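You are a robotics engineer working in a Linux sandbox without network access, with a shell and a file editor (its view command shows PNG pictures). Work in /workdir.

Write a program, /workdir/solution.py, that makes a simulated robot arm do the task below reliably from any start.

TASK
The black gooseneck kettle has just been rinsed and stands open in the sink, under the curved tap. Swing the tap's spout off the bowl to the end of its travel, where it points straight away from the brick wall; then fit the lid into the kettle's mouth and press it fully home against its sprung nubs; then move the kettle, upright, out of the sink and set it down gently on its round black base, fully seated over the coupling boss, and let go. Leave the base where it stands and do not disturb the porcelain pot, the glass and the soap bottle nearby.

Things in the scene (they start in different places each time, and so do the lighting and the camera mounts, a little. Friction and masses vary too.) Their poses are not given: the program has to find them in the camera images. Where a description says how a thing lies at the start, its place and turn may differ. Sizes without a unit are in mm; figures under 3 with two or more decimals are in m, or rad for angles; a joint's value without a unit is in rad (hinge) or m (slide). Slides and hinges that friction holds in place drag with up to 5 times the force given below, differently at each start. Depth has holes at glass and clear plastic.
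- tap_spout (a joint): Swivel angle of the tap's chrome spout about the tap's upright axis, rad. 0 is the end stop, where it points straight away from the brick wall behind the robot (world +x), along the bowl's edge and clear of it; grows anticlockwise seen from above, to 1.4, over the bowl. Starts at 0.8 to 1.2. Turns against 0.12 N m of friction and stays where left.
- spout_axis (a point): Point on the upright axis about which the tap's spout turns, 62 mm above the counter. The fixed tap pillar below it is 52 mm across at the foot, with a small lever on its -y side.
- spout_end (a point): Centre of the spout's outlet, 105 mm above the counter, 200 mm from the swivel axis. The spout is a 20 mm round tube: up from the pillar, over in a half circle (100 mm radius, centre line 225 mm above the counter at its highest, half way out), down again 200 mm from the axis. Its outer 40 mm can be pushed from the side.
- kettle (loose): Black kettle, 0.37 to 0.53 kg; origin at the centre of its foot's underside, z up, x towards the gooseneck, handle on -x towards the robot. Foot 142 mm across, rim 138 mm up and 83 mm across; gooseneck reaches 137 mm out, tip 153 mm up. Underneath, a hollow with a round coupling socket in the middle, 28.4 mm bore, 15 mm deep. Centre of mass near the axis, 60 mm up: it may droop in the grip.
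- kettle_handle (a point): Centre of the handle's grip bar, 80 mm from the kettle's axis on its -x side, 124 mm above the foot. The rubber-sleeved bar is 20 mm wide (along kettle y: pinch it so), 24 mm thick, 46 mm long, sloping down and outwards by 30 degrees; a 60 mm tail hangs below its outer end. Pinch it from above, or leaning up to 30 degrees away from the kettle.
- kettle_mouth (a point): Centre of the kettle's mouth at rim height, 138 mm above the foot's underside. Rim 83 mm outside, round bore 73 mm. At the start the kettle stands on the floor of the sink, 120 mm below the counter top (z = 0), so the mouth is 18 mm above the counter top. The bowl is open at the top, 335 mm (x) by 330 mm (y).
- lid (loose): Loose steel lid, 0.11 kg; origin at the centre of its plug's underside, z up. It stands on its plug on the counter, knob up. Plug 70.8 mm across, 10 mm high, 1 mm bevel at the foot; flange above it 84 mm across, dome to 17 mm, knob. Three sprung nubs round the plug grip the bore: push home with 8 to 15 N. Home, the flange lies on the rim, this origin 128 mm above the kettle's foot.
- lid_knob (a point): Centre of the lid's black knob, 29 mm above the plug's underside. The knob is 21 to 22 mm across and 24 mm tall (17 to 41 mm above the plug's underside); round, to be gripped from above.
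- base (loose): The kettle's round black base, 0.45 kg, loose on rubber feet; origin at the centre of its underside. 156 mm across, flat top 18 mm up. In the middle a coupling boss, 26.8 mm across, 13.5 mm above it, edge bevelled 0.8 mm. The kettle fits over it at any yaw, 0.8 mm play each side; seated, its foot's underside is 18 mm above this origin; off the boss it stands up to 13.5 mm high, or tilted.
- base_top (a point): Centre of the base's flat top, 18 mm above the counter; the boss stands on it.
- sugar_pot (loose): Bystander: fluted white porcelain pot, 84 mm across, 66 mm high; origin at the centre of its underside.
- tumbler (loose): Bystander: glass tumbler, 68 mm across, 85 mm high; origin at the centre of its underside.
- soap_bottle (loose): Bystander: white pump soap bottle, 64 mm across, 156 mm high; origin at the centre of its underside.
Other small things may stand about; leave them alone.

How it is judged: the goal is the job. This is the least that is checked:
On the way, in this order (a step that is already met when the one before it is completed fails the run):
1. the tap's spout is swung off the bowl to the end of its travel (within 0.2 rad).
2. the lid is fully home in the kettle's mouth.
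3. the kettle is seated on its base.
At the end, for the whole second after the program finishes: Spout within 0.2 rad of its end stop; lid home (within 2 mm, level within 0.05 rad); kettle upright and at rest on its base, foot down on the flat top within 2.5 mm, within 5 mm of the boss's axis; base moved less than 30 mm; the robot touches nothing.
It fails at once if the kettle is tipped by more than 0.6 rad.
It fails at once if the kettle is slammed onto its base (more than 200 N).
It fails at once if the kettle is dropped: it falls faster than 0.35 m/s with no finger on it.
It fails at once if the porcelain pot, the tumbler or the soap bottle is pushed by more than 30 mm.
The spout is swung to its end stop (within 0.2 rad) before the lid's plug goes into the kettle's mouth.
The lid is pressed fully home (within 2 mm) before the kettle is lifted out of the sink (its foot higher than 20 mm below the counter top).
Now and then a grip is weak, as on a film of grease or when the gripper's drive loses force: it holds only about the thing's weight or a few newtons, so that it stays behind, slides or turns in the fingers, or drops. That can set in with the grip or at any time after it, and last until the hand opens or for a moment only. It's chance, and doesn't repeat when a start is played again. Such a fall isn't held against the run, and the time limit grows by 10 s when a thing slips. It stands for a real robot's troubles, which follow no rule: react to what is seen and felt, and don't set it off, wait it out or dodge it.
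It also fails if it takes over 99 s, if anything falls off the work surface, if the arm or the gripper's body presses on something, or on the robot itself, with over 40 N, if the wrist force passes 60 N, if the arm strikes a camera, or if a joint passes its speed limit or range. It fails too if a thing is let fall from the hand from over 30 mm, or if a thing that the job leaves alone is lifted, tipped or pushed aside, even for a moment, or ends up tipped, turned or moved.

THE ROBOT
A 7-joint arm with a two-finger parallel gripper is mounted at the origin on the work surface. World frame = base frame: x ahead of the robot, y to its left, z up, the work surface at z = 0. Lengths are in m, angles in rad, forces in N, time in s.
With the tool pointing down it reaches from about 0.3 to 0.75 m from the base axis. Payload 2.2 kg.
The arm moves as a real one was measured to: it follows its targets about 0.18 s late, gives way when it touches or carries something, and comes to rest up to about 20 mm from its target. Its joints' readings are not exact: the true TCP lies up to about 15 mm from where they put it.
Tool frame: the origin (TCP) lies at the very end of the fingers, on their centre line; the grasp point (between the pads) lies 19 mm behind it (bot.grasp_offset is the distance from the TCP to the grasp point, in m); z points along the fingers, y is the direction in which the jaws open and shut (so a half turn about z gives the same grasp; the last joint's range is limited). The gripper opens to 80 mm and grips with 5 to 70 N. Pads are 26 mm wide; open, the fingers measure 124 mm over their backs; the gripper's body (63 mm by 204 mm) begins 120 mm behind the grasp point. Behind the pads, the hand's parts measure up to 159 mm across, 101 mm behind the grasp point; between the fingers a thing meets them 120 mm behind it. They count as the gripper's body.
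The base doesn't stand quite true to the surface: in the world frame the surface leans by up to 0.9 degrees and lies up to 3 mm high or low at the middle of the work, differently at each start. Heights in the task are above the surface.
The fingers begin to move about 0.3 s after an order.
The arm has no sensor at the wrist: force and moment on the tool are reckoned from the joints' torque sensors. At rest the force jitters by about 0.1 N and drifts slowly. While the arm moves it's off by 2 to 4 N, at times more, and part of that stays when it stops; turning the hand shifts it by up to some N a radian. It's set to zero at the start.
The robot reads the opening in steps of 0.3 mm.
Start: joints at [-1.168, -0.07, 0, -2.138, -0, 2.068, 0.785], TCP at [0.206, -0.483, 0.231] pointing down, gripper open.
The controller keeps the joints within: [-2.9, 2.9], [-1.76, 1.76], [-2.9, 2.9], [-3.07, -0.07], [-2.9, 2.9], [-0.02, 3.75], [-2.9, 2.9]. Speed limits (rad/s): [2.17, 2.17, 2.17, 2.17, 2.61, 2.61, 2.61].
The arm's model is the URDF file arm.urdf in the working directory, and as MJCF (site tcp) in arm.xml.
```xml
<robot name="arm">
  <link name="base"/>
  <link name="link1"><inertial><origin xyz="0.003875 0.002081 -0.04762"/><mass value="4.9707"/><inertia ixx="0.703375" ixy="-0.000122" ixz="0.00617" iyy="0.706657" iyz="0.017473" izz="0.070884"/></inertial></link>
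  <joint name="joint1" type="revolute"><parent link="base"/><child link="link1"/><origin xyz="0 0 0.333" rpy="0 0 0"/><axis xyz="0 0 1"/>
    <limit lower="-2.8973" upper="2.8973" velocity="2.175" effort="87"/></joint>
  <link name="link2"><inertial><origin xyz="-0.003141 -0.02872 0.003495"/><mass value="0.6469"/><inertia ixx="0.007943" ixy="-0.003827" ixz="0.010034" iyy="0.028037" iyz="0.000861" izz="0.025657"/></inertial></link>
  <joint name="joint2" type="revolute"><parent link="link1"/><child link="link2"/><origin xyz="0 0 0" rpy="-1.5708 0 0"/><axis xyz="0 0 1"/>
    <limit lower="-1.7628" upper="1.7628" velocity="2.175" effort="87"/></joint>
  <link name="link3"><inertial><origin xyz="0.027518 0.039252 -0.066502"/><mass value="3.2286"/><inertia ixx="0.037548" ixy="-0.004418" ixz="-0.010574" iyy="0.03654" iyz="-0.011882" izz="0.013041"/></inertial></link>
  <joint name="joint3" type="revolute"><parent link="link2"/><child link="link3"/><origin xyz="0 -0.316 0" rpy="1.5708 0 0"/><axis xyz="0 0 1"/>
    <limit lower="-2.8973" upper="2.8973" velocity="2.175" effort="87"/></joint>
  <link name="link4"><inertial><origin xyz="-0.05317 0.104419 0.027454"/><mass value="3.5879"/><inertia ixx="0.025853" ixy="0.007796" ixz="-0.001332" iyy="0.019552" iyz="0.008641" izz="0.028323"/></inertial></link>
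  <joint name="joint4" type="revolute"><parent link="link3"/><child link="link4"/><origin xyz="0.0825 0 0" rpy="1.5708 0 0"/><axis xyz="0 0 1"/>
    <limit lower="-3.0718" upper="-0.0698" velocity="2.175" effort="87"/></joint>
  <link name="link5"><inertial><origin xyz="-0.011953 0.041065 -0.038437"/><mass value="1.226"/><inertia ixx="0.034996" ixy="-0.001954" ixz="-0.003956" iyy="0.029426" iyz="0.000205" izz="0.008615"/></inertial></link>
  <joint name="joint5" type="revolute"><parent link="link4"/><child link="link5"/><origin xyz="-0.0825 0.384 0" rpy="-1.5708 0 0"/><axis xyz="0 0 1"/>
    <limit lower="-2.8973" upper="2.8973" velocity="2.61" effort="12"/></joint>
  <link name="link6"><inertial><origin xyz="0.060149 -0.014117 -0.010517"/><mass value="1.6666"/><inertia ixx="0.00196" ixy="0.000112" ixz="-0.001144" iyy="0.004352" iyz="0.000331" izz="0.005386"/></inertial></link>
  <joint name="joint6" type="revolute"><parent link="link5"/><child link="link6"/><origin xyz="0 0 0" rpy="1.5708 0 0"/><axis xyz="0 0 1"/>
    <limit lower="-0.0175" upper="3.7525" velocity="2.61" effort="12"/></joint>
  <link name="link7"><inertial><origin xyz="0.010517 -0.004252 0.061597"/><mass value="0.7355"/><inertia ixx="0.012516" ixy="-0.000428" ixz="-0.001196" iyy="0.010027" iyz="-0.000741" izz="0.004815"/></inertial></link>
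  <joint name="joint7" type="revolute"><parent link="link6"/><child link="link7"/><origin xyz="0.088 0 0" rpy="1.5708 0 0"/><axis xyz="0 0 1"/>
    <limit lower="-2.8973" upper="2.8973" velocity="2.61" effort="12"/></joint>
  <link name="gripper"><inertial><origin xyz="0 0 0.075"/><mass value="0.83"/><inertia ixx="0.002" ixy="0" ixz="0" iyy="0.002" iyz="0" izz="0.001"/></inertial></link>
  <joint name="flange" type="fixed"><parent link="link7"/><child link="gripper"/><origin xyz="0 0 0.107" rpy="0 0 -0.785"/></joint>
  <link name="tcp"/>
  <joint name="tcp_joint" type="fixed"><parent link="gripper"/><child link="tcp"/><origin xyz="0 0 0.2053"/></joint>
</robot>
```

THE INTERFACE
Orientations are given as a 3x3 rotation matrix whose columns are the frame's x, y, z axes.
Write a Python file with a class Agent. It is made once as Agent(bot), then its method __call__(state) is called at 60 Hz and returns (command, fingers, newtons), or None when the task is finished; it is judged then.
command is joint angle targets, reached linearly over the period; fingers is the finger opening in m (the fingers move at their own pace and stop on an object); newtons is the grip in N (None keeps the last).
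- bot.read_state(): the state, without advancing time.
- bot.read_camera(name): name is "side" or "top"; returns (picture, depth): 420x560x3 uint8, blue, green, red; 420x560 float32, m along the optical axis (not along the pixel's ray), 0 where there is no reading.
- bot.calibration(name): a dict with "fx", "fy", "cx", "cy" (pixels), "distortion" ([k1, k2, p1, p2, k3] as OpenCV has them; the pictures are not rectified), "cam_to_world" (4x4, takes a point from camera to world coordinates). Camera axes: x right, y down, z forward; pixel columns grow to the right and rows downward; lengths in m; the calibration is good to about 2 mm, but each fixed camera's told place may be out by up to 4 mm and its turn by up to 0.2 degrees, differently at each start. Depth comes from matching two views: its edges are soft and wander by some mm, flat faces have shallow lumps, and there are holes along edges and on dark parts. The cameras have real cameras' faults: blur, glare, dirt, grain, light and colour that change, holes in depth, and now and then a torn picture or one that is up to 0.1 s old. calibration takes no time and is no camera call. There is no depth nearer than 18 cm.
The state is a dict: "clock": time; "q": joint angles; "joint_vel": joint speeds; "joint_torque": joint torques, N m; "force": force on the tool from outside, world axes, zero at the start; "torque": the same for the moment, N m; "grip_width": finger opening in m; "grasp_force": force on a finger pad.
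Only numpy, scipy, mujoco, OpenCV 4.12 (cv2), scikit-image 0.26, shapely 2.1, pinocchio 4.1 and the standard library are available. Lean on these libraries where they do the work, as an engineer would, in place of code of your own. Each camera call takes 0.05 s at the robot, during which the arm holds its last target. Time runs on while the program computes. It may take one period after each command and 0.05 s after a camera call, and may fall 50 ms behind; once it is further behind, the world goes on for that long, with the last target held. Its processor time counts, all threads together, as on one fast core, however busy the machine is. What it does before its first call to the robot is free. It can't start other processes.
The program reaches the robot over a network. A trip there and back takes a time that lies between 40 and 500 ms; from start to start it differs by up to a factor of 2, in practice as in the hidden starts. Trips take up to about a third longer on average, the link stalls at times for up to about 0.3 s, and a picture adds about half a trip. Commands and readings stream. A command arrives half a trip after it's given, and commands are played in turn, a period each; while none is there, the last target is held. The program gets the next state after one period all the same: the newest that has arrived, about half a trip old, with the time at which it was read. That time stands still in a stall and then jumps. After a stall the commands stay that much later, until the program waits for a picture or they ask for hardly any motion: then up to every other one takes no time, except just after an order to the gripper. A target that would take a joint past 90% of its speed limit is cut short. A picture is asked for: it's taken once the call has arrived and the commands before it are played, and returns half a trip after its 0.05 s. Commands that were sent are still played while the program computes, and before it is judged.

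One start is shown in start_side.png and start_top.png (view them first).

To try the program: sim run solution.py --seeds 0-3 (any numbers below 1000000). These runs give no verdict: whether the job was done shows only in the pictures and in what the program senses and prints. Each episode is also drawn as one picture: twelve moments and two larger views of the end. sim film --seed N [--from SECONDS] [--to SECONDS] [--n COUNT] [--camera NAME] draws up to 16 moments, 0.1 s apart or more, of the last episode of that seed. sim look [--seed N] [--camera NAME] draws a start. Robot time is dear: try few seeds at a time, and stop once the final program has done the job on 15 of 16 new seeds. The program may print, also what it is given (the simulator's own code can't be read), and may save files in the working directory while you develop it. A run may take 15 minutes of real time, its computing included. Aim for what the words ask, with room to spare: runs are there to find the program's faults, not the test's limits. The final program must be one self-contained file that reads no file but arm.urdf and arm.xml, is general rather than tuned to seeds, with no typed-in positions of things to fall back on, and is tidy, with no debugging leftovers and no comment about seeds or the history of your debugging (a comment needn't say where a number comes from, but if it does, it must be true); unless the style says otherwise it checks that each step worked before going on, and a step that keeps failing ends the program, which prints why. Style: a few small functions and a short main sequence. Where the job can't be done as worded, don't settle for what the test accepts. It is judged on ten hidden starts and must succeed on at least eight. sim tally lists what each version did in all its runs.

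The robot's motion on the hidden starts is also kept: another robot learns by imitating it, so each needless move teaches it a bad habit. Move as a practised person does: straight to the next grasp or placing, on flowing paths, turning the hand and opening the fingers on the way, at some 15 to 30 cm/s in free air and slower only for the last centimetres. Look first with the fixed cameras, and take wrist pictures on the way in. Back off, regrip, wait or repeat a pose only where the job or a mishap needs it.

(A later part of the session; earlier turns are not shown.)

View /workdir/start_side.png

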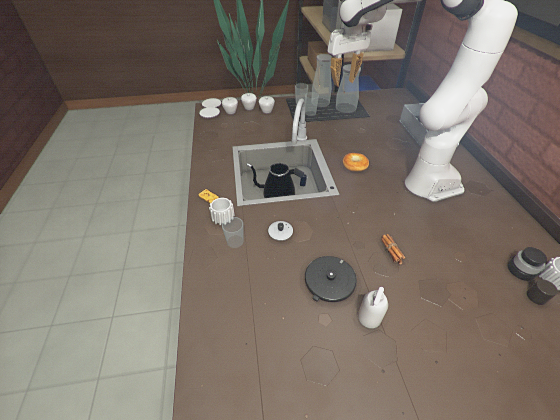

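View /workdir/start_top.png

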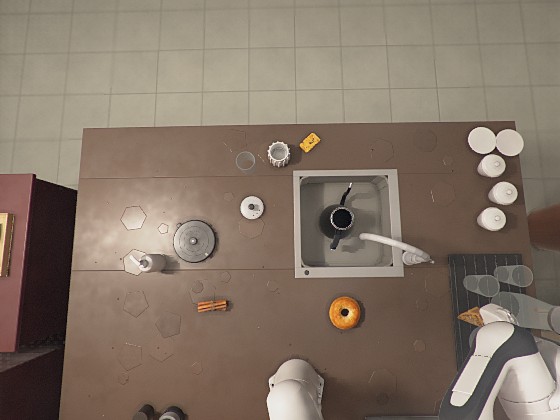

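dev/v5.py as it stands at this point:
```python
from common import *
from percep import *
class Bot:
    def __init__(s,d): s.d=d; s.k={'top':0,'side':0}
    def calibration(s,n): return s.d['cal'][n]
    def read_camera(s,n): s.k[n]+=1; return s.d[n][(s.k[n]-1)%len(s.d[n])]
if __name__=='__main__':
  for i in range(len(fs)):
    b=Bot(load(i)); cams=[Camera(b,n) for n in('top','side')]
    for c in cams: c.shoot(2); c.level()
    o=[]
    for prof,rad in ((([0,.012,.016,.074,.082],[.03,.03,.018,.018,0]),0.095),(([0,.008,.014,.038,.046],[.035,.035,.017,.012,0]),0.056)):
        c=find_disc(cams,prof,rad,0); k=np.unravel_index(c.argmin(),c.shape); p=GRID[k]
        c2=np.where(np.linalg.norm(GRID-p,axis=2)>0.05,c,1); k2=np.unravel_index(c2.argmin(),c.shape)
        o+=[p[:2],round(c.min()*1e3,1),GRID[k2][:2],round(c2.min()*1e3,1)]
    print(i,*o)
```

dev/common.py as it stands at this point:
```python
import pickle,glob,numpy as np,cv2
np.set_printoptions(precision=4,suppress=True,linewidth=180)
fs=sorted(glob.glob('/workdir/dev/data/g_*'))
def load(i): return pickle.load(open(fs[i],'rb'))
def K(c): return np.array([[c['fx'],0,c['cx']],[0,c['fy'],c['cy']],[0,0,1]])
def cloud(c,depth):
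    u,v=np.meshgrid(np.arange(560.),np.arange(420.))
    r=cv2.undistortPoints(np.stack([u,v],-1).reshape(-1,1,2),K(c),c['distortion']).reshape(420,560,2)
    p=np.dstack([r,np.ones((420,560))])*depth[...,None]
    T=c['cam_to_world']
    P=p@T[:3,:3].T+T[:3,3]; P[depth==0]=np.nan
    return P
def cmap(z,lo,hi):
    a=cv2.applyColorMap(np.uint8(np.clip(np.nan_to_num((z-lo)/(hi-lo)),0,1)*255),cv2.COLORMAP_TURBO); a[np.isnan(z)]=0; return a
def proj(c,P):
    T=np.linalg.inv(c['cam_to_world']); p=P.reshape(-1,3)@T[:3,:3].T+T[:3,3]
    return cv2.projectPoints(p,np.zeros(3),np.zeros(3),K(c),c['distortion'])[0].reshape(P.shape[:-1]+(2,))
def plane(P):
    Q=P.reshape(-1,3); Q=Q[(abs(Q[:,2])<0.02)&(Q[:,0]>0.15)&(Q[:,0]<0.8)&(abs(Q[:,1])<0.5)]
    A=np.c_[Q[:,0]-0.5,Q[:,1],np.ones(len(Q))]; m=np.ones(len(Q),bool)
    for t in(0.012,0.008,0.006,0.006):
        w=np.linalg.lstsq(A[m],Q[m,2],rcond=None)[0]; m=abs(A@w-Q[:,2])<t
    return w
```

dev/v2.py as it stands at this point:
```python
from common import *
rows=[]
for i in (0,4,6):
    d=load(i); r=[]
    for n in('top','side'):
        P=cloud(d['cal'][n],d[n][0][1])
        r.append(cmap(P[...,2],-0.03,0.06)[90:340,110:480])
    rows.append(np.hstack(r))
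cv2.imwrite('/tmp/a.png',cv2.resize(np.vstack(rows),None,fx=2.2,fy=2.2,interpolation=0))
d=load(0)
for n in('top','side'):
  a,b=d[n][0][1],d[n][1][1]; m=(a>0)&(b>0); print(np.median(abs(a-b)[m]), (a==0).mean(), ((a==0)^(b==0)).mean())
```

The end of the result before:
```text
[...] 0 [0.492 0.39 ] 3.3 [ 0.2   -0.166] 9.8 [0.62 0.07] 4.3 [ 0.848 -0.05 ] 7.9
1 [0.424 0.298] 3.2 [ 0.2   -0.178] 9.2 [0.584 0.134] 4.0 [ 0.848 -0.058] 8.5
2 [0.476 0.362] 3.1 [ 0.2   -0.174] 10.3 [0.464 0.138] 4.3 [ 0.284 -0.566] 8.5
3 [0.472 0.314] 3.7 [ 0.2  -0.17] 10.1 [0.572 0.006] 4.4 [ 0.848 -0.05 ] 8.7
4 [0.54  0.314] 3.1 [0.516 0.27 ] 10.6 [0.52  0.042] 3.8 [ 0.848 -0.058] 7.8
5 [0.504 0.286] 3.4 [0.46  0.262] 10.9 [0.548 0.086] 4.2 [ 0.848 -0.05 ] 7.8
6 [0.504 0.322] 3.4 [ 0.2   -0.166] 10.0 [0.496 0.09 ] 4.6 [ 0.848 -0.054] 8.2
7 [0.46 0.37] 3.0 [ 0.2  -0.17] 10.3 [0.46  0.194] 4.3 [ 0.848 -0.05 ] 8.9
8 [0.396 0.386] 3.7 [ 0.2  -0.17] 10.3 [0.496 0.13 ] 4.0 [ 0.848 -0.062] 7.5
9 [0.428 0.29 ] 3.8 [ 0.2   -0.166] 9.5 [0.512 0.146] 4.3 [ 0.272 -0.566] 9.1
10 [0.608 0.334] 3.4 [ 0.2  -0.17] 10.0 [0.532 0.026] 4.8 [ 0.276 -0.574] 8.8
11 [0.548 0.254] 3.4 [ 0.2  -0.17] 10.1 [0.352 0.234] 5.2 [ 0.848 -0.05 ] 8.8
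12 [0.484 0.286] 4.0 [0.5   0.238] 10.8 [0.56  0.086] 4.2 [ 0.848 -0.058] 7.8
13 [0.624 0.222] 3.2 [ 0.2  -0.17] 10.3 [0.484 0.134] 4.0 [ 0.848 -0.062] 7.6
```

```bash
cd /workdir; cat >> dev/percep.py <<'E'

def best_cell(cost):
    return GRID[np.unravel_index(cost.argmin(), cost.shape)].copy()

def find_bowl(top):
    z = top.sample(top.cloud()[..., 2], GRID)
    sunk = ndimage.binary_opening(ndimage.binary_closing((z < -0.03) & (z > -0.15), iterations=2), iterations=3)
    labels, count = ndimage.label(sunk)
    cells = GRID[labels == 1 + np.bincount(labels[labels > 0] - 1).argmax()]
    return (cells.min(0) + cells.max(0)) / 2

def spout_gaps(points, axis, angle):
    d = points - axis
    along, across, up = d @ heading(angle), d @ heading(angle + np.pi / 2), d[:, 2] - 0.125
    return np.hypot(np.hypot(along - 0.1, np.maximum(up, 0)) - 0.1, across) - 0.008

def find_tap(cameras, bowl):
    points = np.vstack([c.cloud().reshape(-1, 3) for c in cameras]).astype(float)
    points = points[(points[:, 2] > 0.11) & (points[:, 2] < 0.25) & (abs(points - bowl)[:, 0] < 0.2)& (abs(points - bowl)[:, 1] < 0.28)]
    crown = np.median(points[points[:,2]>0.2],0)*[1,1,0]
    fit = least_squares(lambda x: spout_gaps(points, np.r_[x[:2], 0], x[2]), [*(crown-0.1*heading(1.0))[:2], 1.0], loss="cauchy", f_scale=0.004, x_scale=[1,1,10])
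    return np.r_[fit.x[:2], 0], fit.x[2], (abs(fit.fun)<0.008).mean(), len(points)

def find_mouth(cameras, bowl):
    near=GRID[(abs(GRID-bowl)<0.11).all(-1)]
    score=0
    for cam in cameras:
        ring,inside=[np.log(cam.sample(cam.grey, near[:,None]+circle(r,MOUTH_Z,24))+10) for r in (0.039,0.026)]
        score=score+np.minimum(ring-inside.mean(1,keepdims=True),1).mean(1)-inside.mean(1)
    return near[score.argmax()]+MOUTH_Z*UP

def fit_circle(cam, centre, radius, kind):
    ring=heading(np.arange(72)*2*np.pi/72)
    centre=centre.copy()
    for reach in (0.012,0.006,0.004):
        s=np.arange(-reach,reach+1e-6,0.0005)
        P=lambda d: centre+ring[:,None]*(radius+s+d)[:,None]
        g=lambda d: cam.sample(cam.grey,P(d))
        if kind=='ridge': e=2*g(0)-g(0.004)-g(-0.004)
        elif kind=='abs': e=np.linalg.norm([cam.sample(cv2.GaussianBlur(cam.colour[...,k],(0,0),.6),P(-.002))-cam.sample(cv2.GaussianBlur(cam.colour[...,k],(0,0),.6),P(.002)) for k in range(3)],axis=0)
        else: e=kind*(g(-0.002)-g(0.002))
        off=s[e.argmax(1)]
        f=least_squares(lambda x: ring[:,:2]@x[:2]+x[2]-off,[0,0,0],loss='cauchy',f_scale=0.001)
        centre[:2]+=f.x[:2]; radius+=f.x[2]
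    return centre,radius,np.median(abs(f.fun))
E
cat > dev/v6.py <<'E'
from v5 import *
import time
for i in range(len(fs)):
    b=Bot(load(i)); cams=[Camera(b,n) for n in('top','side')]
    for c in cams: c.shoot(2); c.level()
    t=time.time()
    base=best_cell(find_disc(cams,([0,.012,.016,.074,.082],[.03,.03,.018,.018,0]),0.095,0))+0.018*UP
    lid=best_cell(find_disc(cams,([0,.008,.014,.038,.046],[.035,.035,.017,.012,0]),0.056,0))+0.012*UP
    bowl=find_bowl(cams[0]); tap=find_tap(cams,bowl); m=find_mouth(cams,bowl)
    print(i,bowl,tap[0]-bowl,np.round(tap[1:],2),m-bowl,round(time.time()-t,2))
    o=[]
    for p,r,k in((base,.078,'abs'),(lid,.042,1),(m,.039,'ridge')):
        a=[fit_circle(c,p,r,k) for c in cams]
        o+=[np.round(1e3*(a[1][0]-a[0][0])[:2],1),np.round(1e3*np.array([a[0][1],a[1][1],a[0][2],a[1][2]]),1),'|']
    print('      ',*o)
E
python dev/v6.py
```

```text
0 [ 0.556 -0.208  0.   ] [-0.1342 -0.227   0.    ] [  1.07   0.83 598.  ] [-0.02   0.014  0.018] 0.4
       [-0.5  2.4] [74.5 74.5  0.7  1. ] | [0.8 5.7] [41.7 41.9  0.5  0.5] | [1.4 6.5] [37.3 38.   0.6  1.5] |
1 [ 0.554 -0.164  0.   ] [-0.1351 -0.2289  0.    ] [  0.87   0.81 645.  ] [ 0.03  -0.034  0.018] 0.27
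       [ 1.1 -6. ] [74.7 75.2  0.9  0.7] | [ 1.1 -6.4] [42.2 42.5  0.6  0.5] | [ 0.  -6.3] [37.2 38.8  0.9  1.3] |
2 [ 0.564 -0.178  0.   ] [-0.1349 -0.2271  0.    ] [  1.16   0.8  550.  ] [-0.008 -0.052  0.018] 0.33
       [ 0.2 -0.9] [75.3 75.9  1.2  1.1] | [2.2 0.3] [42.  42.9  0.6  0.5] | [ 3.5 -0.8] [37.3 38.2  0.6  1.2] |
3 [ 0.542 -0.212  0.   ] [-0.1348 -0.2227  0.    ] [  0.78   0.82 662.  ] [ 0.01  -0.05   0.018] 0.25
       [4.6 5.4] [73.9 76.4  1.2  1.2] | [3.1 5.4] [41.5 42.7  0.5  1.1] | [4.  4.4] [37.5 40.3  0.5  1.5] |
4 [ 0.564 -0.192  0.   ] [-0.1317 -0.233   0.    ] [  0.97   0.83 549.  ] [-0.016 -0.01   0.018] 0.25
       [-0.5 -2.8] [75.3 74.3  1.5  1. ] | [ 0.6 -4.6] [41.9 42.2  0.5  0.5] | [ 2.7 -6. ] [37.8 40.5  0.9  1.6] |
5 [ 0.546 -0.206  0.   ] [-0.1325 -0.2275  0.    ] [  0.84   0.86 694.  ] [-0.014 -0.004  0.018] 0.26
       [2.  8.1] [75.5 78.7  1.3  0.8] | [2.9 6.2] [41.9 42.3  0.6  0.5] | [2.5 5.3] [37.9 41.   0.9  1.2] |
6 [ 0.556 -0.206  0.   ] [-0.1369 -0.2259  0.    ] [  0.84   0.84 653.  ] [-0.004  0.032  0.018] 0.25
       [-0.4  6. ] [75.3 74.9  2.   1. ] | [-0.1  5.7] [42.  42.6  0.5  0.9] | [0.8 4. ] [38.1 40.4  0.6  1.5] |
7 [ 0.554 -0.172  0.   ] [-0.1318 -0.2252  0.    ] [  1.03   0.86 611.  ] [-0.006 -0.03   0.018] 0.25
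       [4.1 5.1] [73.8 75.   0.8  1.1] | [4.  4.4] [41.7 42.3  0.5  0.5] | [4.7 4.1] [37.7 37.8  0.9  1. ] |
8 [ 0.546 -0.17   0.   ] [-0.1334 -0.2271  0.    ] [  1.03   0.86 559.  ] [0.022 0.024 0.018] 0.26
       [ 0.8 -1.2] [75.4 75.1  1.4  1. ] | [0.2 1.6] [42.1 41.9  0.5  0.5] | [0.5 4. ] [38.2 39.3  0.7  1. ] |
9 [ 0.568 -0.208  0.   ] [-0.1363 -0.2284  0.    ] [  1.16   0.87 569.  ] [0.016 0.006 0.018] 0.26
       [-2.5 -4.4] [76.4 75.7  1.2  1.1] | [-4.5 -2.6] [42.7 42.3  0.5  0.5] | [-1.9 -2. ] [37.7 38.9  0.6  1.2] |
10 [ 0.566 -0.21   0.   ] [-0.1361 -0.2245  0.    ] [  0.91   0.82 601.  ] [-0.014 -0.012  0.018] 0.26
       [4.8 2. ] [74.6 74.9  0.9  1. ] | [5.7 2.9] [41.9 42.1  0.5  0.7] | [9.1 0.3] [37.4 40.7  0.5  1.8] |
11 [ 0.546 -0.164  0.   ] [-0.1337 -0.2276  0.    ] [  0.96   0.78 668.  ] [-0.01  -0.03   0.018] 0.25
       [ 4.  -8.2] [79.2 75.3  1.2  0.9] | [ 1.8 -4.4] [42.1 42.1  0.5  0.5] | [ 4.4 -5.4] [37.1 37.2  0.8  1.2] |
12 [ 0.538 -0.196  0.   ] [-0.1325 -0.2244  0.    ] [  1.13   0.81 549.  ] [-0.014 -0.042  0.018] 0.26
       [ 9.8 -3.3] [78.  74.9  1.2  0.9] | [10.2  0.8] [42.  42.1  0.5  0.6] | [12.   1.6] [38.6 39.3  1.   1.2] |
13 [ 0.568 -0.17   0.   ] [-0.1373 -0.2284  0.    ] [  1.18   0.81 611.  ] [-0.012 -0.056  0.018] 0.25
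       [-4.1 -2.1] [76.5 78.5  1.4  0.9] | [-5.2 -4.2] [41.9 42.3  0.5  0.5] | [-4.7 -6.7] [37.5 39.3  0.6  1.7] |
```

```bash
cd /workdir; cp dev/percep.py dev/exp1.py; cat >> dev/exp1.py <<'E'

import mujoco, pickle, time, os
from scipy.spatial.transform import Slerp
DT=1/60
def hand(yaw, lean=0.0):
    return (Rotation.from_euler('ZY',[yaw,-lean])*Rotation.from_euler('x',np.pi)).as_matrix()
class Kin:
    def __init__(s):
        s.m=mujoco.MjModel.from_xml_path('arm.xml'); s.d=mujoco.MjData(s.m)
    def fk(s,q):
        s.d.qpos[:]=q; mujoco.mj_kinematics(s.m,s.d); mujoco.mj_comPos(s.m,s.d)
        J=np.zeros((6,7)); mujoco.mj_jacSite(s.m,s.d,J[:3],J[3:],0)
        return s.d.site_xpos[0].copy(),s.d.site_xmat[0].reshape(3,3).copy(),J
    def ik(s,q,p,R):
        for _ in range(2):
            p0,R0,J=s.fk(q)
            e=np.r_[p-p0,cv2.Rodrigues(R@R0.T)[0].ravel()]
            q=q+np.linalg.solve(J.T@J+np.diag([1e-5]*2+[1e-2]+[1e-5]*4),J.T@e)
        return q
class Rec:
    def __init__(s,bot): s.bot=bot; s.pics=[]; s.tag=''
    def calibration(s,n): return s.bot.calibration(n)
    def read_camera(s,n):
        r=s.bot.read_camera(n); s.pics.append((s.tag,n,s.bot.read_state(),r)); return r
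class Agent:
    def __init__(s,bot):
        s.bot=Rec(bot); s.k=Kin(); s.cams=[Camera(s.bot,n) for n in('top','side')]; s.log=[]; s.g=s.main(); s.w=0.08; s.bias=np.zeros(7)
    def __call__(s,st):
        s.st=st
        try: next(s.g)
        except StopIteration:
            pickle.dump(dict(log=s.log,pics=s.bot.pics,cal={n:s.bot.calibration(n) for n in('top','side')}),open(f'dev/data/e1_{time.time():.0f}_{os.getpid()}.pkl','wb')); return None
        s.log.append((st,s.q.copy(),s.q+s.bias,s.bot.tag))
        return s.q+s.bias,s.w,40
    def move(s,pts,R,T):
        from scipy.interpolate import CubicSpline
        p0,R0,_=s.k.fk(s.q); pts=np.array([p0]+list(pts)); L=np.r_[0,np.cumsum(np.linalg.norm(np.diff(pts,axis=0),axis=1))]
        sp=CubicSpline(L/L[-1],pts,bc_type='natural'); rv=cv2.Rodrigues(R@R0.T)[0]
        for t in np.linspace(0,1,int(T/DT))[1:]:
            u=t**3*(10-15*t+6*t*t); s.q=s.k.ik(s.q,sp(u),cv2.Rodrigues(rv*u)[0]@R0); yield
    def rest(s,T,gain=0):
        for _ in range(int(T/DT)):
            s.bias+=gain*DT*(s.q-s.st['q']); yield
    def look(s,tag):
        s.bot.tag=tag
        for c in s.cams: c.shoot(1)
        p=s.k.fk(s.st['q'])[0]; print(tag,np.round(1e3*(p-s.k.fk(s.q)[0]),1),np.round(s.st['force'],1))
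    def main(s):
        s.q=s.st['q'].copy(); cams=s.cams
        for c in cams: c.shoot(2); c.level()
        base=best_cell(find_disc(cams,([0,.012,.016,.074,.082],[.03,.03,.018,.018,0]),0.095,0))+0.018*UP
        lid=best_cell(find_disc(cams,([0,.008,.014,.038,.046],[.035,.035,.017,.012,0]),0.056,0))+0.012*UP
        bowl=find_bowl(cams[0]); ax,th,*_=find_tap(cams,bowl); m=find_mouth(cams,bowl)
        s.w=0.0
        at=lambda a,z=0.135: ax+0.19*heading(a)+z*UP
        yield from s.move([at(th+0.75,0.2),at(th+0.28)],hand(0.7),2.2)
        yield from s.rest(0.5); s.look('pre')
        yield from s.move([at(a) for a in np.linspace(th+0.1,0.0,6)],hand(0.1),2.2)
        yield from s.rest(0.5); s.look('stop')
        s.w=0.06
        yield from s.move([at(0.5,0.16),lid+0.09*UP],hand(0,0.42),2.6)
        yield from s.rest(0.6); s.look('lid'); yield from s.rest(1.5,2.0); s.look('lid2')
        for d in ([0.005,0,0],[0,0.005,0],[0,0,-0.03]):
            yield from s.move([s.k.fk(s.q)[0]+d],hand(0,0.42),0.6); yield from s.rest(0.5)
        s.bias*=0
        yield from s.move([m+0.07*UP],hand(0,0.42),1.8)
        yield from s.rest(0.6); s.look('mouth'); yield from s.rest(1.5,2.0); s.look('mouth2')
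        s.bias*=0
        yield from s.move([base+[-0.08,0,0.17]],hand(0,0.42),2.6)
        yield from s.rest(0.6); s.look('base')
        yield from s.move([base+[-0.02,-0.1,0.1]],hand(0,0.0),1.3)
        yield from s.rest(0.6); s.look('down')
        yield from s.move([base+[-0.02,-0.12,0.1]],hand(-1.3,0.0),1.3)
        yield from s.rest(0.6); s.look('turn')
E
time sim run dev/exp1.py --seeds 0-1; ls pics dev/data
```

```text
seed 0: ran (30.37 s, 0.43 s of it while the program computed)
  peaks (forces smoothed over 0.04 s; joint_speed as a share of its limit): {'wrist_N': 14.63, 'joint_speed': 0.91}
  printed:
    pre [-5.8  4.5 -4.3] [-10.3  -6.5  -1.6]
    stop [ 0.6 25.9 -0.5] [-10.1   7.2   2.6]
    lid [-6.5  0.8 -3. ] [-7.1 -3.8 -1.9]
    lid2 [0.6 0.  0.2] [-7.8 -2.4 -3.3]
    mouth [-1.3 -1.6 -9. ] [-6.5 -3.3 -3.2]
    mouth2 [-0.8  0.7  1.6] [-6.6 -2.1 -3.1]
    base [-5.3 -1.5 -5.6] [-7.4 -4.1 -2.6]
    down [-0.5 -3.6 -5.5] [-8.4 -2.7  1.5]
    turn [ 4.7  2.8 -6.5] [ 0.   1.3 -0.4]
seed 1: ran (29.77 s, 0.43 s of it while the program computed)
  peaks (forces smoothed over 0.04 s; joint_speed as a share of its limit): {'wrist_N': 11.96, 'joint_speed': 0.91}
  printed:
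    pre [-5.3  4.1 -4.9] [-0.4  9.2 -1.6]
    stop [ 2.3 25.2 -0.4] [ 2.6 16.2  2.8]
    lid [-9.3 -0.6 -3.1] [0.1 4.2 1.2]
    lid2 [ 0.9  0.2 -0.2] [-0.7  4.1  0.8]
    mouth [-6.7  1.5 -2.4] [-0.6  5.1  1.9]
    mouth2 [ 1.  -0.2 -0.1] [-1.3  4.7  1.1]
    base [-5.6 -1.6 -5.3] [0.9 4.5 2. ]
    down [-1.5 -2.1 -5.4] [2.2 5.9 0.3]
    turn [ 2.8  1.8 -6.3] [0.2 2.2 0.2]
seed 0 drawn, picture: /workdir/pics/film_16_0.png
seed 1 drawn, picture: /workdir/pics/film_16_1.png
2 run
dev/data:
e1_1799217650_5938.pkl
e1_1799217651_5939.pkl
g_1799217199.773_975.pkl
g_1799217199.964_976.pkl
g_1799217244.145_1623.pkl
g_1799217246.136_1620.pkl
g_1799217246.620_1622.pkl
g_1799217247.799_1619.pkl
g_1799217261.020_2911.pkl
g_1799217268.959_2964.pkl
g_1799217269.859_2967.pkl
g_1799217274.759_2970.pkl
g_1799217282.798_3649.pkl
g_1799217288.045_4310.pkl
g_1799217289.459_4279.pkl
g_1799217294.251_4517.pkl

pics:
film_16_0.png
film_16_1.png

real	1m13.022s
user	0m0.032s
sys	0m0.011s
```

View /workdir/pics/film_16_0.png

```bash
cd /workdir; cat >> dev/common.py <<'E'
def plot(series,path,w=1700,h=190):
    """series: list of (title,t,[ys])"""
    cols=[(0,0,220),(0,150,0),(220,0,0),(0,160,200),(160,0,160),(120,120,0),(0,0,0)]
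    out=[]
    for title,t,ys in series:
        a=np.full((h,w,3),255,'u1'); ys=[np.asarray(y) for y in ys]; lo=min(np.nanmin(y) for y in ys); hi=max(np.nanmax(y) for y in ys)+1e-9
        X=lambda t_:(60+(t_-t[0])/(t[-1]-t[0])*(w-70)); Y=lambda y:(h-15-(y-lo)/(hi-lo)*(h-25))
        for k in np.arange(np.ceil(t[0]),t[-1],1):
            cv2.line(a,(int(X(k)),0),(int(X(k)),h),(230,230,230)); cv2.putText(a,str(int(k)),(int(X(k)),h-2),0,.35,(0,0,0))
        st=10**np.floor(np.log10((hi-lo)/2)); st*= 1 if (hi-lo)/st<6 else 2 if (hi-lo)/st<12 else 5
        for v in np.arange(np.ceil(lo/st)*st,hi,st):
            cv2.line(a,(60,int(Y(v))),(w,int(Y(v))),(215,215,215)); cv2.putText(a,f'{v:.4g}',(2,int(Y(v))+4),0,.4,(0,0,0))
        for y,c in zip(ys,cols): cv2.polylines(a,[np.int32(np.c_[X(t),Y(np.nan_to_num(y))]*16)],False,c,1,cv2.LINE_AA,4)
        cv2.putText(a,title,(70,14),0,.5,(0,0,0)); a[-1]=0; out.append(a)
    cv2.imwrite(path,np.vstack(out))
E
cat > dev/v7.py <<'E'
from common import *
import sys; from exp1 import *
f=sorted(glob.glob('dev/data/e1_*')); k=Kin()
d=pickle.load(open(f[0],'rb')); L=d['log']
t=np.array([l[0]['clock'] for l in L]); q=np.array([l[0]['q'] for l in L]); c=np.array([l[2] for l in L]); F=np.array([l[0]['force'] for l in L]); M=np.array([l[0]['torque'] for l in L])
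plot([(f'j{j+1} cmd-q mrad',t,[1e3*np.clip(c-q,-.04,.04)[:,j], np.clip(np.gradient(c[:,j])*60*100,-40,40)]) for j in range(7)]+[('F',t,F.T),('M',t,M.T)],'/tmp/a.png')
rows=[]
for ff in f:
  d=pickle.load(open(ff,'rb'))
  for n in('top','side'):
    r=[]
    for tag,nn,st,(im,dep) in d['pics']:
        if nn==n and tag in('pre','stop','lid2','mouth2','down','turn'):
            p,R,_=k.fk(st['q']); u=proj(d['cal'][n],np.array([p]))[0]; x,y=np.int32(u)-[35,45]
            a=cv2.resize(im[y:y+75,x:x+75],None,fx=4,fy=4,interpolation=cv2.INTER_CUBIC)
            for s_ in(-1,1):
                v=proj(d['cal'][n],np.array([p+s_*R[:,1]*st['grip_width']/2]))[0]; cv2.circle(a,tuple(np.int32((v-[x,y]+.5)*4)),2,(0,255,0),-1)
            r.append(a)
    rows.append(np.hstack(r))
cv2.imwrite('/tmp/b.png',np.vstack(rows))
E
python dev/v7.py
```

View /tmp/a.png

View /tmp/b.png

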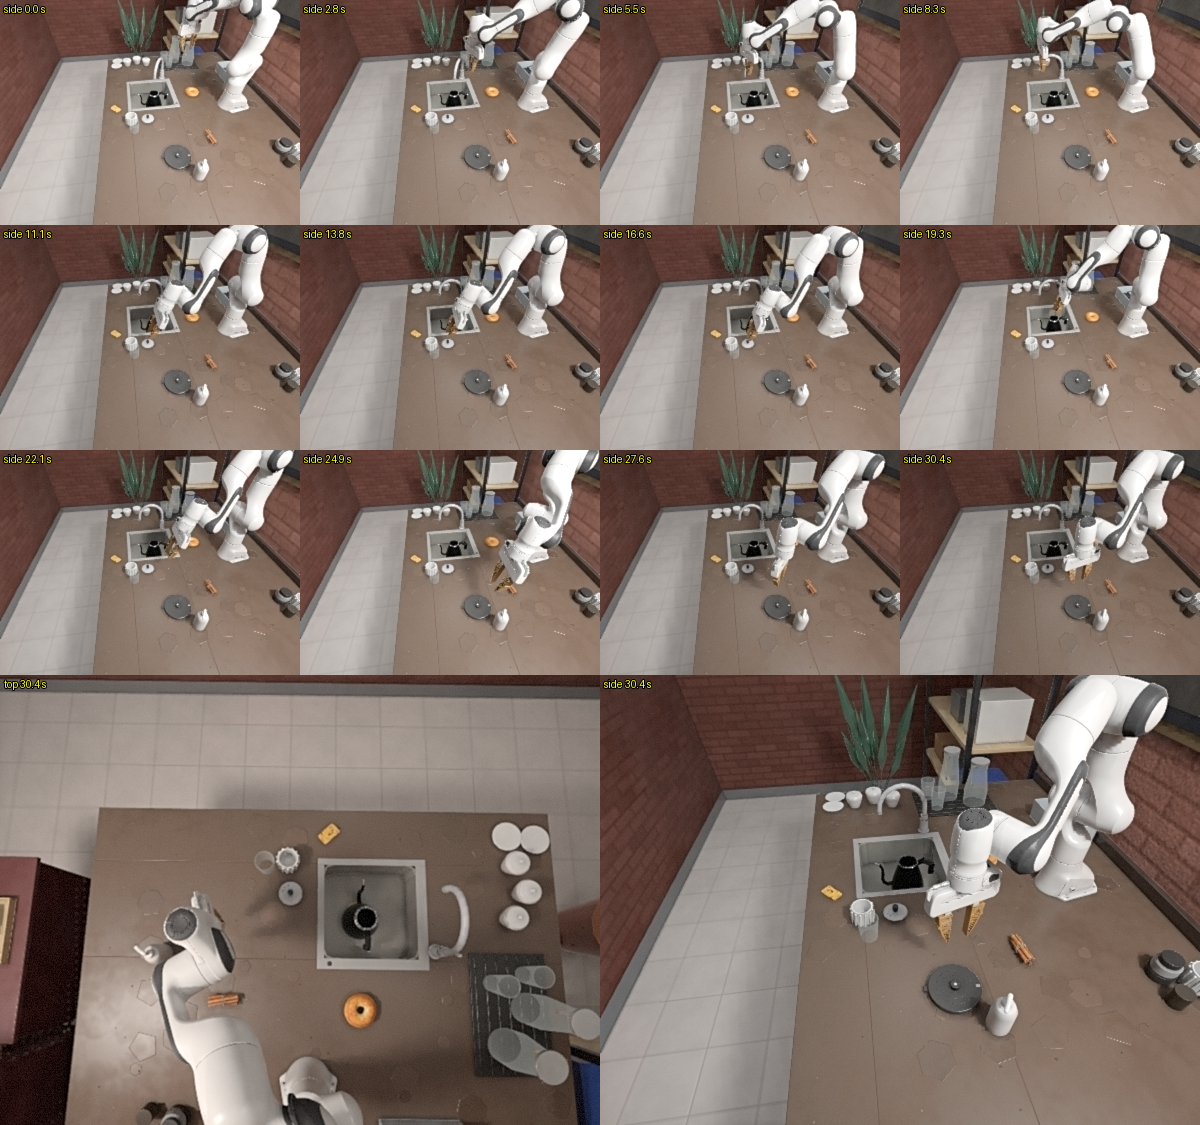

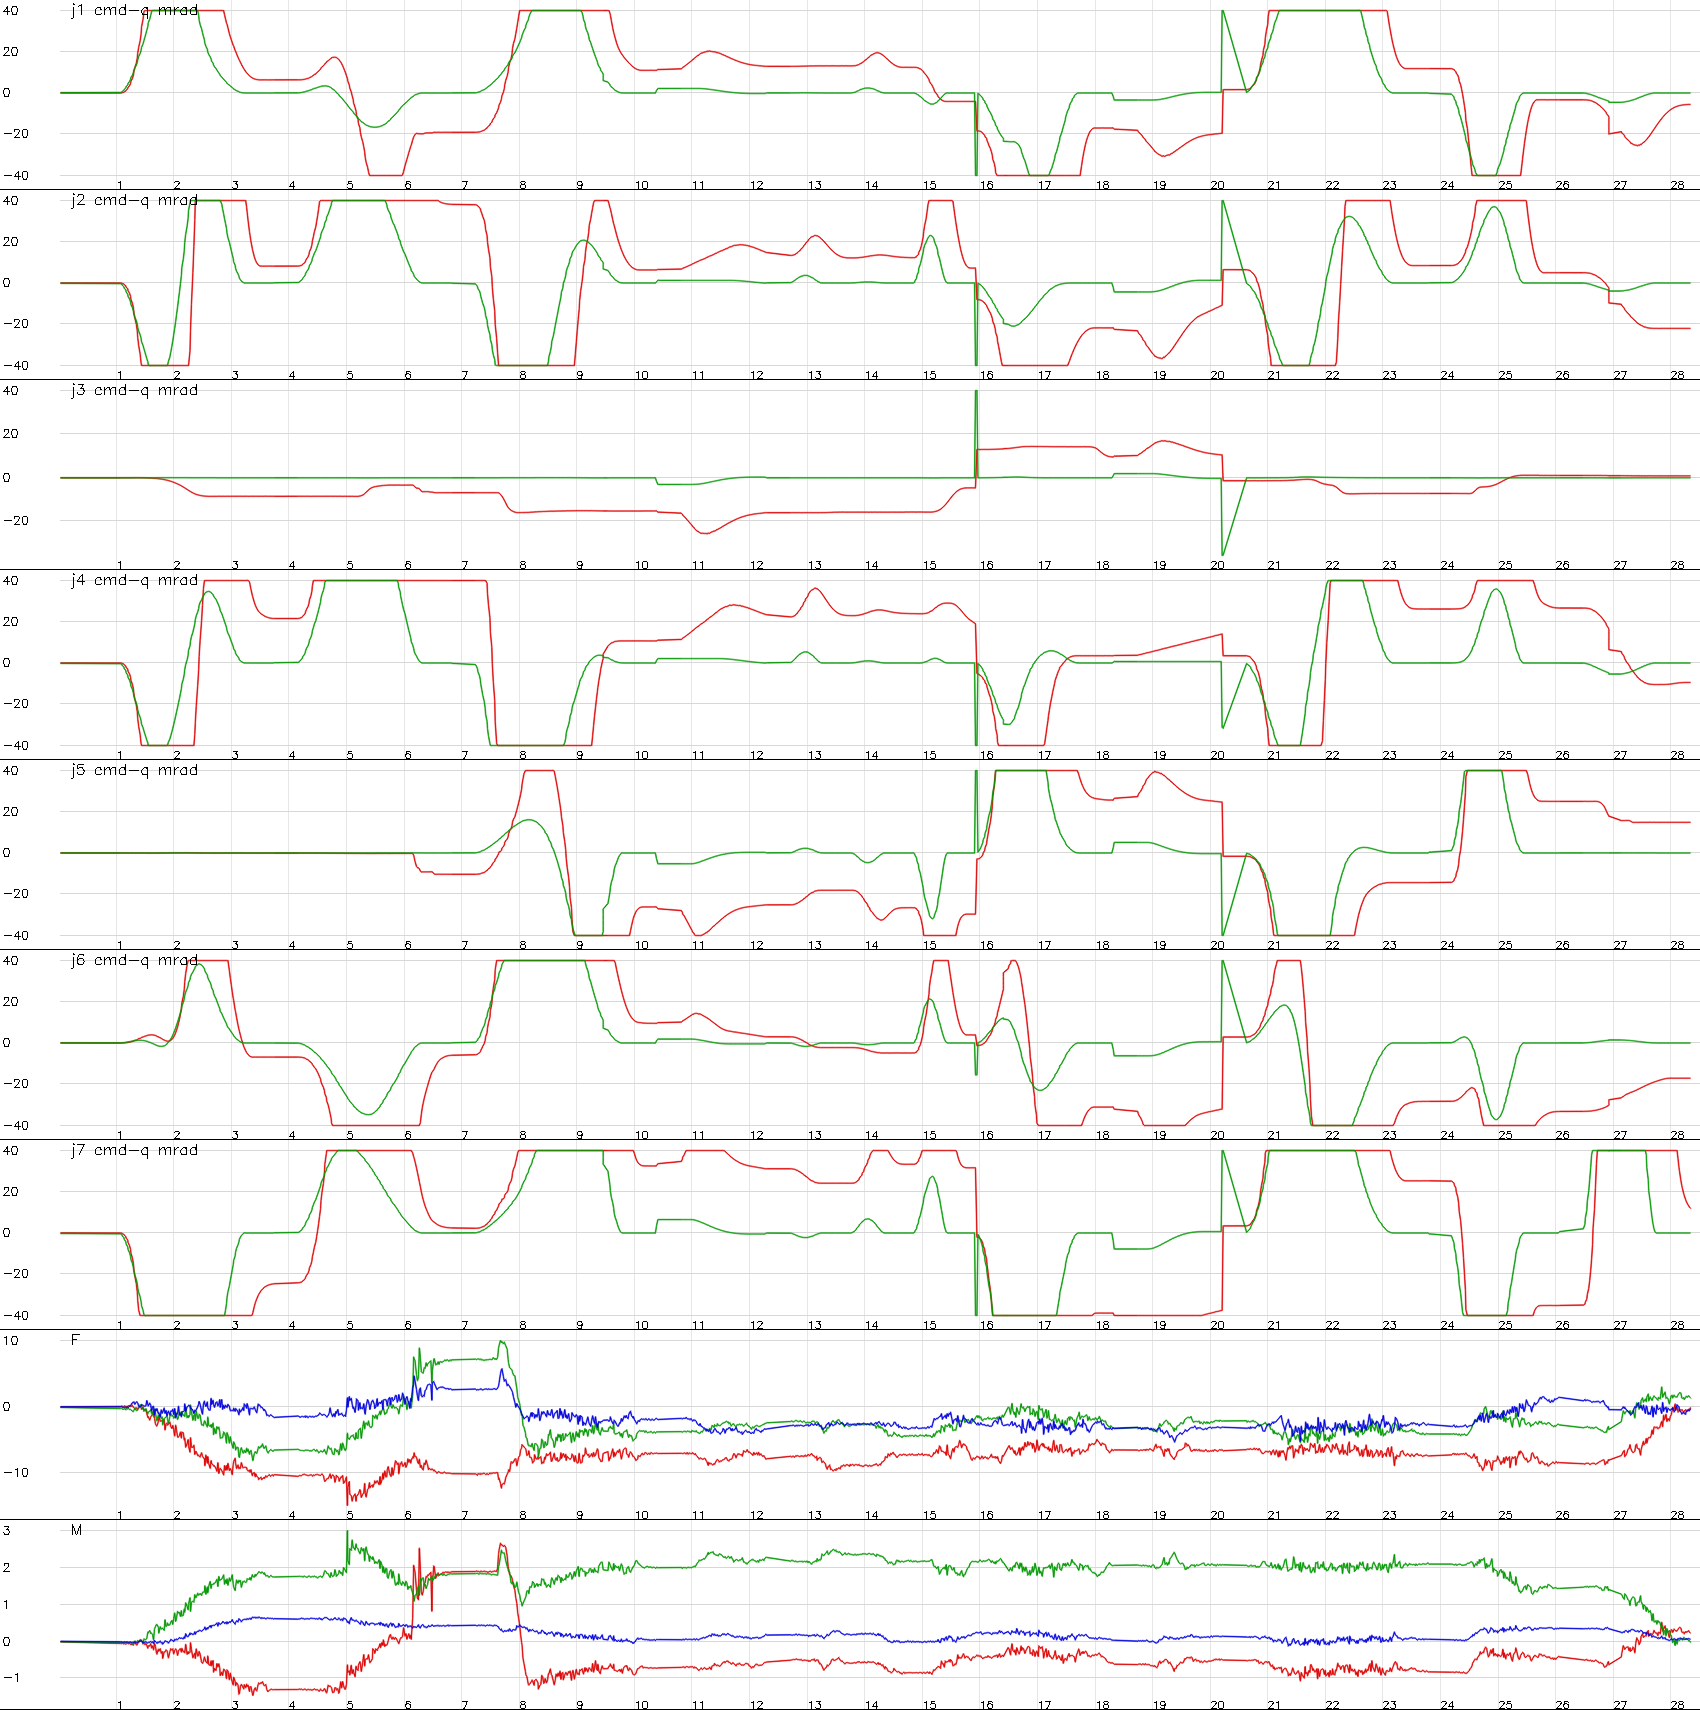

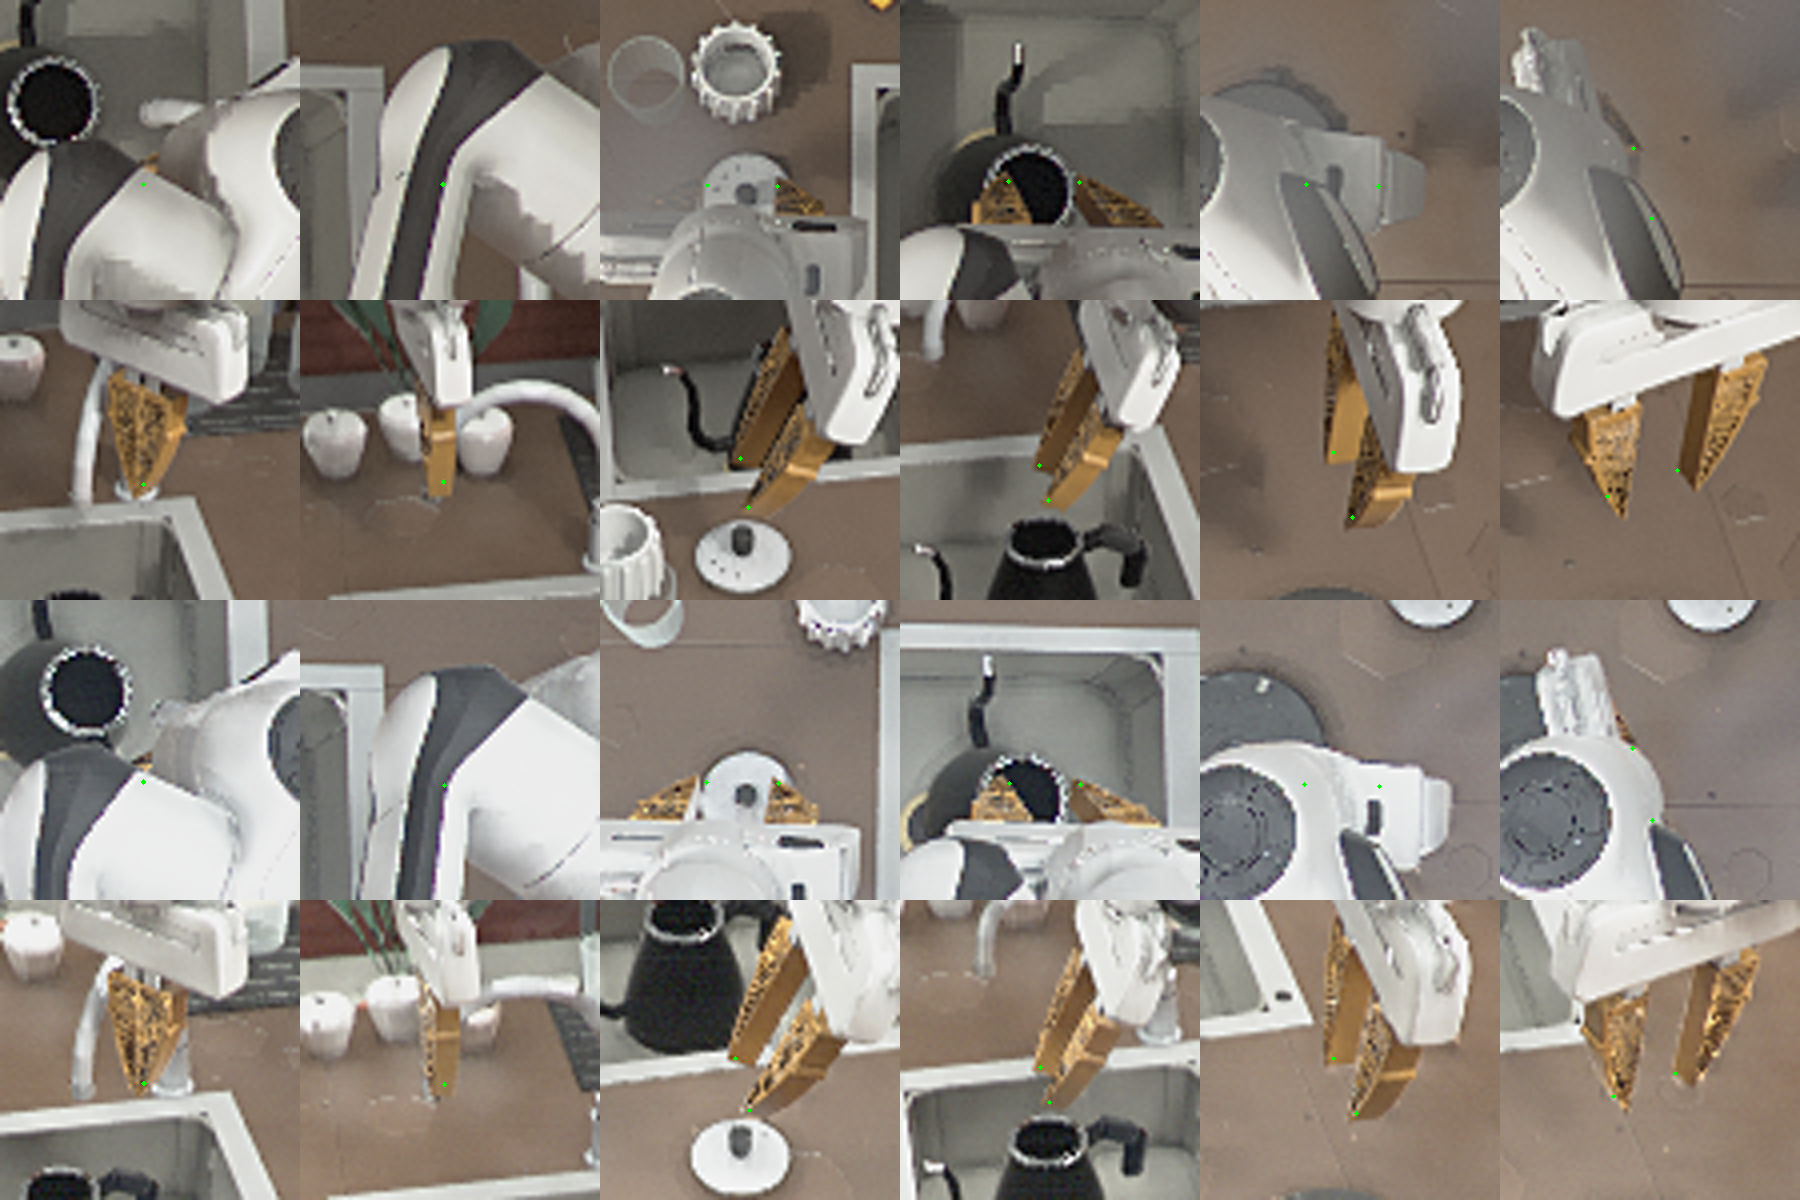

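```bash
cd /workdir; cat > dev/id.py <<'E'
from common import *
from exp1 import *
from scipy.signal import savgol_filter
k=Kin(); D=[]
for f in sorted(glob.glob('dev/data/e1_*')):
    L=pickle.load(open(f,'rb'))['log']
    t=np.array([l[0]['clock'] for l in L]); q=np.array([l[0]['q'] for l in L]); c=np.array([l[2] for l in L]); v=np.array([l[0]['joint_vel'] for l in L]); tq=np.array([l[0]['joint_torque'] for l in L])
    print(np.unique(np.round(np.diff(t),3),return_counts=True))
    a=savgol_filter(v,7,2,deriv=1,delta=DT,axis=0); J=[];dyn=[];g=[]
    for i in range(len(t)):
        J.append(k.fk(q[i])[2]); k.d.qvel[:]=v[i]; mujoco.mj_forward(k.m,k.d); b=k.d.qfrc_bias.copy(); M=np.zeros((7,7)); mujoco.mj_fullM(k.m,M,k.d.qM) if hasattr(k.d,'qM') else mujoco.mj_fullM(k.m,k.d,M)
        k.d.qvel[:]=0; mujoco.mj_forward(k.m,k.d); g.append(k.d.qfrc_bias.copy()); dyn.append(M@a[i]+b-g[-1])
    bad=np.r_[False,abs(np.diff(t)-DT)>0.005]|((t>4.7)&(t<8.3))|np.r_[False,abs(np.diff(c,axis=0)).max(1)>0.03]
    ok=~ndimage.binary_dilation(bad,iterations=12)
    D.append((t,q,c,v,np.array(J),np.array(dyn),ok,tq-np.array(g)))
for t,q,c,v,J,dyn,ok,ex in D:
  for dl in (4,5,6,7,8,9,10,11):
    e=np.roll(c,dl,0)-q
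    A=[];B=[]
    P=lambda x,sl:np.einsum('nij,ni->nj',J[:,sl],np.einsum('nij,nj->ni',J[:,sl],x))
    Kq=np.array([40,30,50,25,35,25,10.])
    for j in range(7):
        m=ok&(abs(v[:,j])>0.01); oh=np.eye(7)[j]; n=m.sum()
        A.append(np.c_[P(e,slice(0,3))[m,j],P(e,slice(3,6))[m,j],-P(v,slice(0,3))[m,j],-P(v,slice(3,6))[m,j],-dyn[m,j],-np.outer(v[m,j],oh),-np.outer(np.sign(v[m,j]),oh),-np.outer(np.ones(n),oh)]); B.append(-Kq[j]*e[m,j])
    A=np.vstack(A);B=np.concatenate(B); w=np.linalg.lstsq(A,B,rcond=None)[0]
    print(dl,np.std(A@w-B).round(3),w[:5].round(2),w[5:12].round(1),w[12:19].round(2),w[19:].round(2))
E
python dev/id.py
```

```text
(array([0.   , 0.008, 0.017, 0.025, 0.083, 0.217, 0.392, 0.408, 0.417, 1.042]), array([ 19, 329, 758, 329,   2,   1,   1,   3,   4,   1]))
Traceback (most recent call last):
  File "/workdir/dev/id.py", line 11, in <module>
    J.append(k.fk(q[i])[2]); k.d.qvel[:]=v[i]; mujoco.mj_forward(k.m,k.d); b=k.d.qfrc_bias.copy(); M=np.zeros((7,7)); mujoco.mj_fullM(k.m,M,k.d.qM) if hasattr(k.d,'qM') else mujoco.mj_fullM(k.m,k.d,M)
                                                                                                                      ~~~~~~~~~~~~~~~^^^^^^^^^^^^^^
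TypeError: mj_fullM(): incompatible function arguments. The following argument types are supported:
    1. (m: mujoco._structs.MjModel, d: mujoco._structs.MjData, dst: typing.Annotated[numpy.typing.NDArray[numpy.float64], "[m, n]", "flags.writeable", "flags.c_contiguous"]) -> None

Invoked with: <mujoco._structs.MjModel object at 0x7f25ef1965b0>, array([[0., 0., 0., 0., 0., 0., 0.],
       [0., 0., 0., 0., 0., 0., 0.],
       [0., 0., 0., 0., 0., 0., 0.],
       [0., 0., 0., 0., 0., 0., 0.],
       [0., 0., 0., 0., 0., 0., 0.],
       [0., 0., 0., 0., 0., 0., 0.],
       [0., 0., 0., 0., 0., 0., 0.]]), array([ 1.3896,  2.1084, -0.0249,  1.4274, -0.0231,  1.2916,  1.0972, -0.0097, -0.9807, -0.0084,  0.0992,  0.0226,  0.0262, -0.0161,  0.0284,  0.1348, -0.0001,  0.1854,  0.0016,
       -0.1293,  0.0016,  0.0269, -0.0016,  0.0024, -0.0019, -0.01  ,  0.0009, -0.0099])
```

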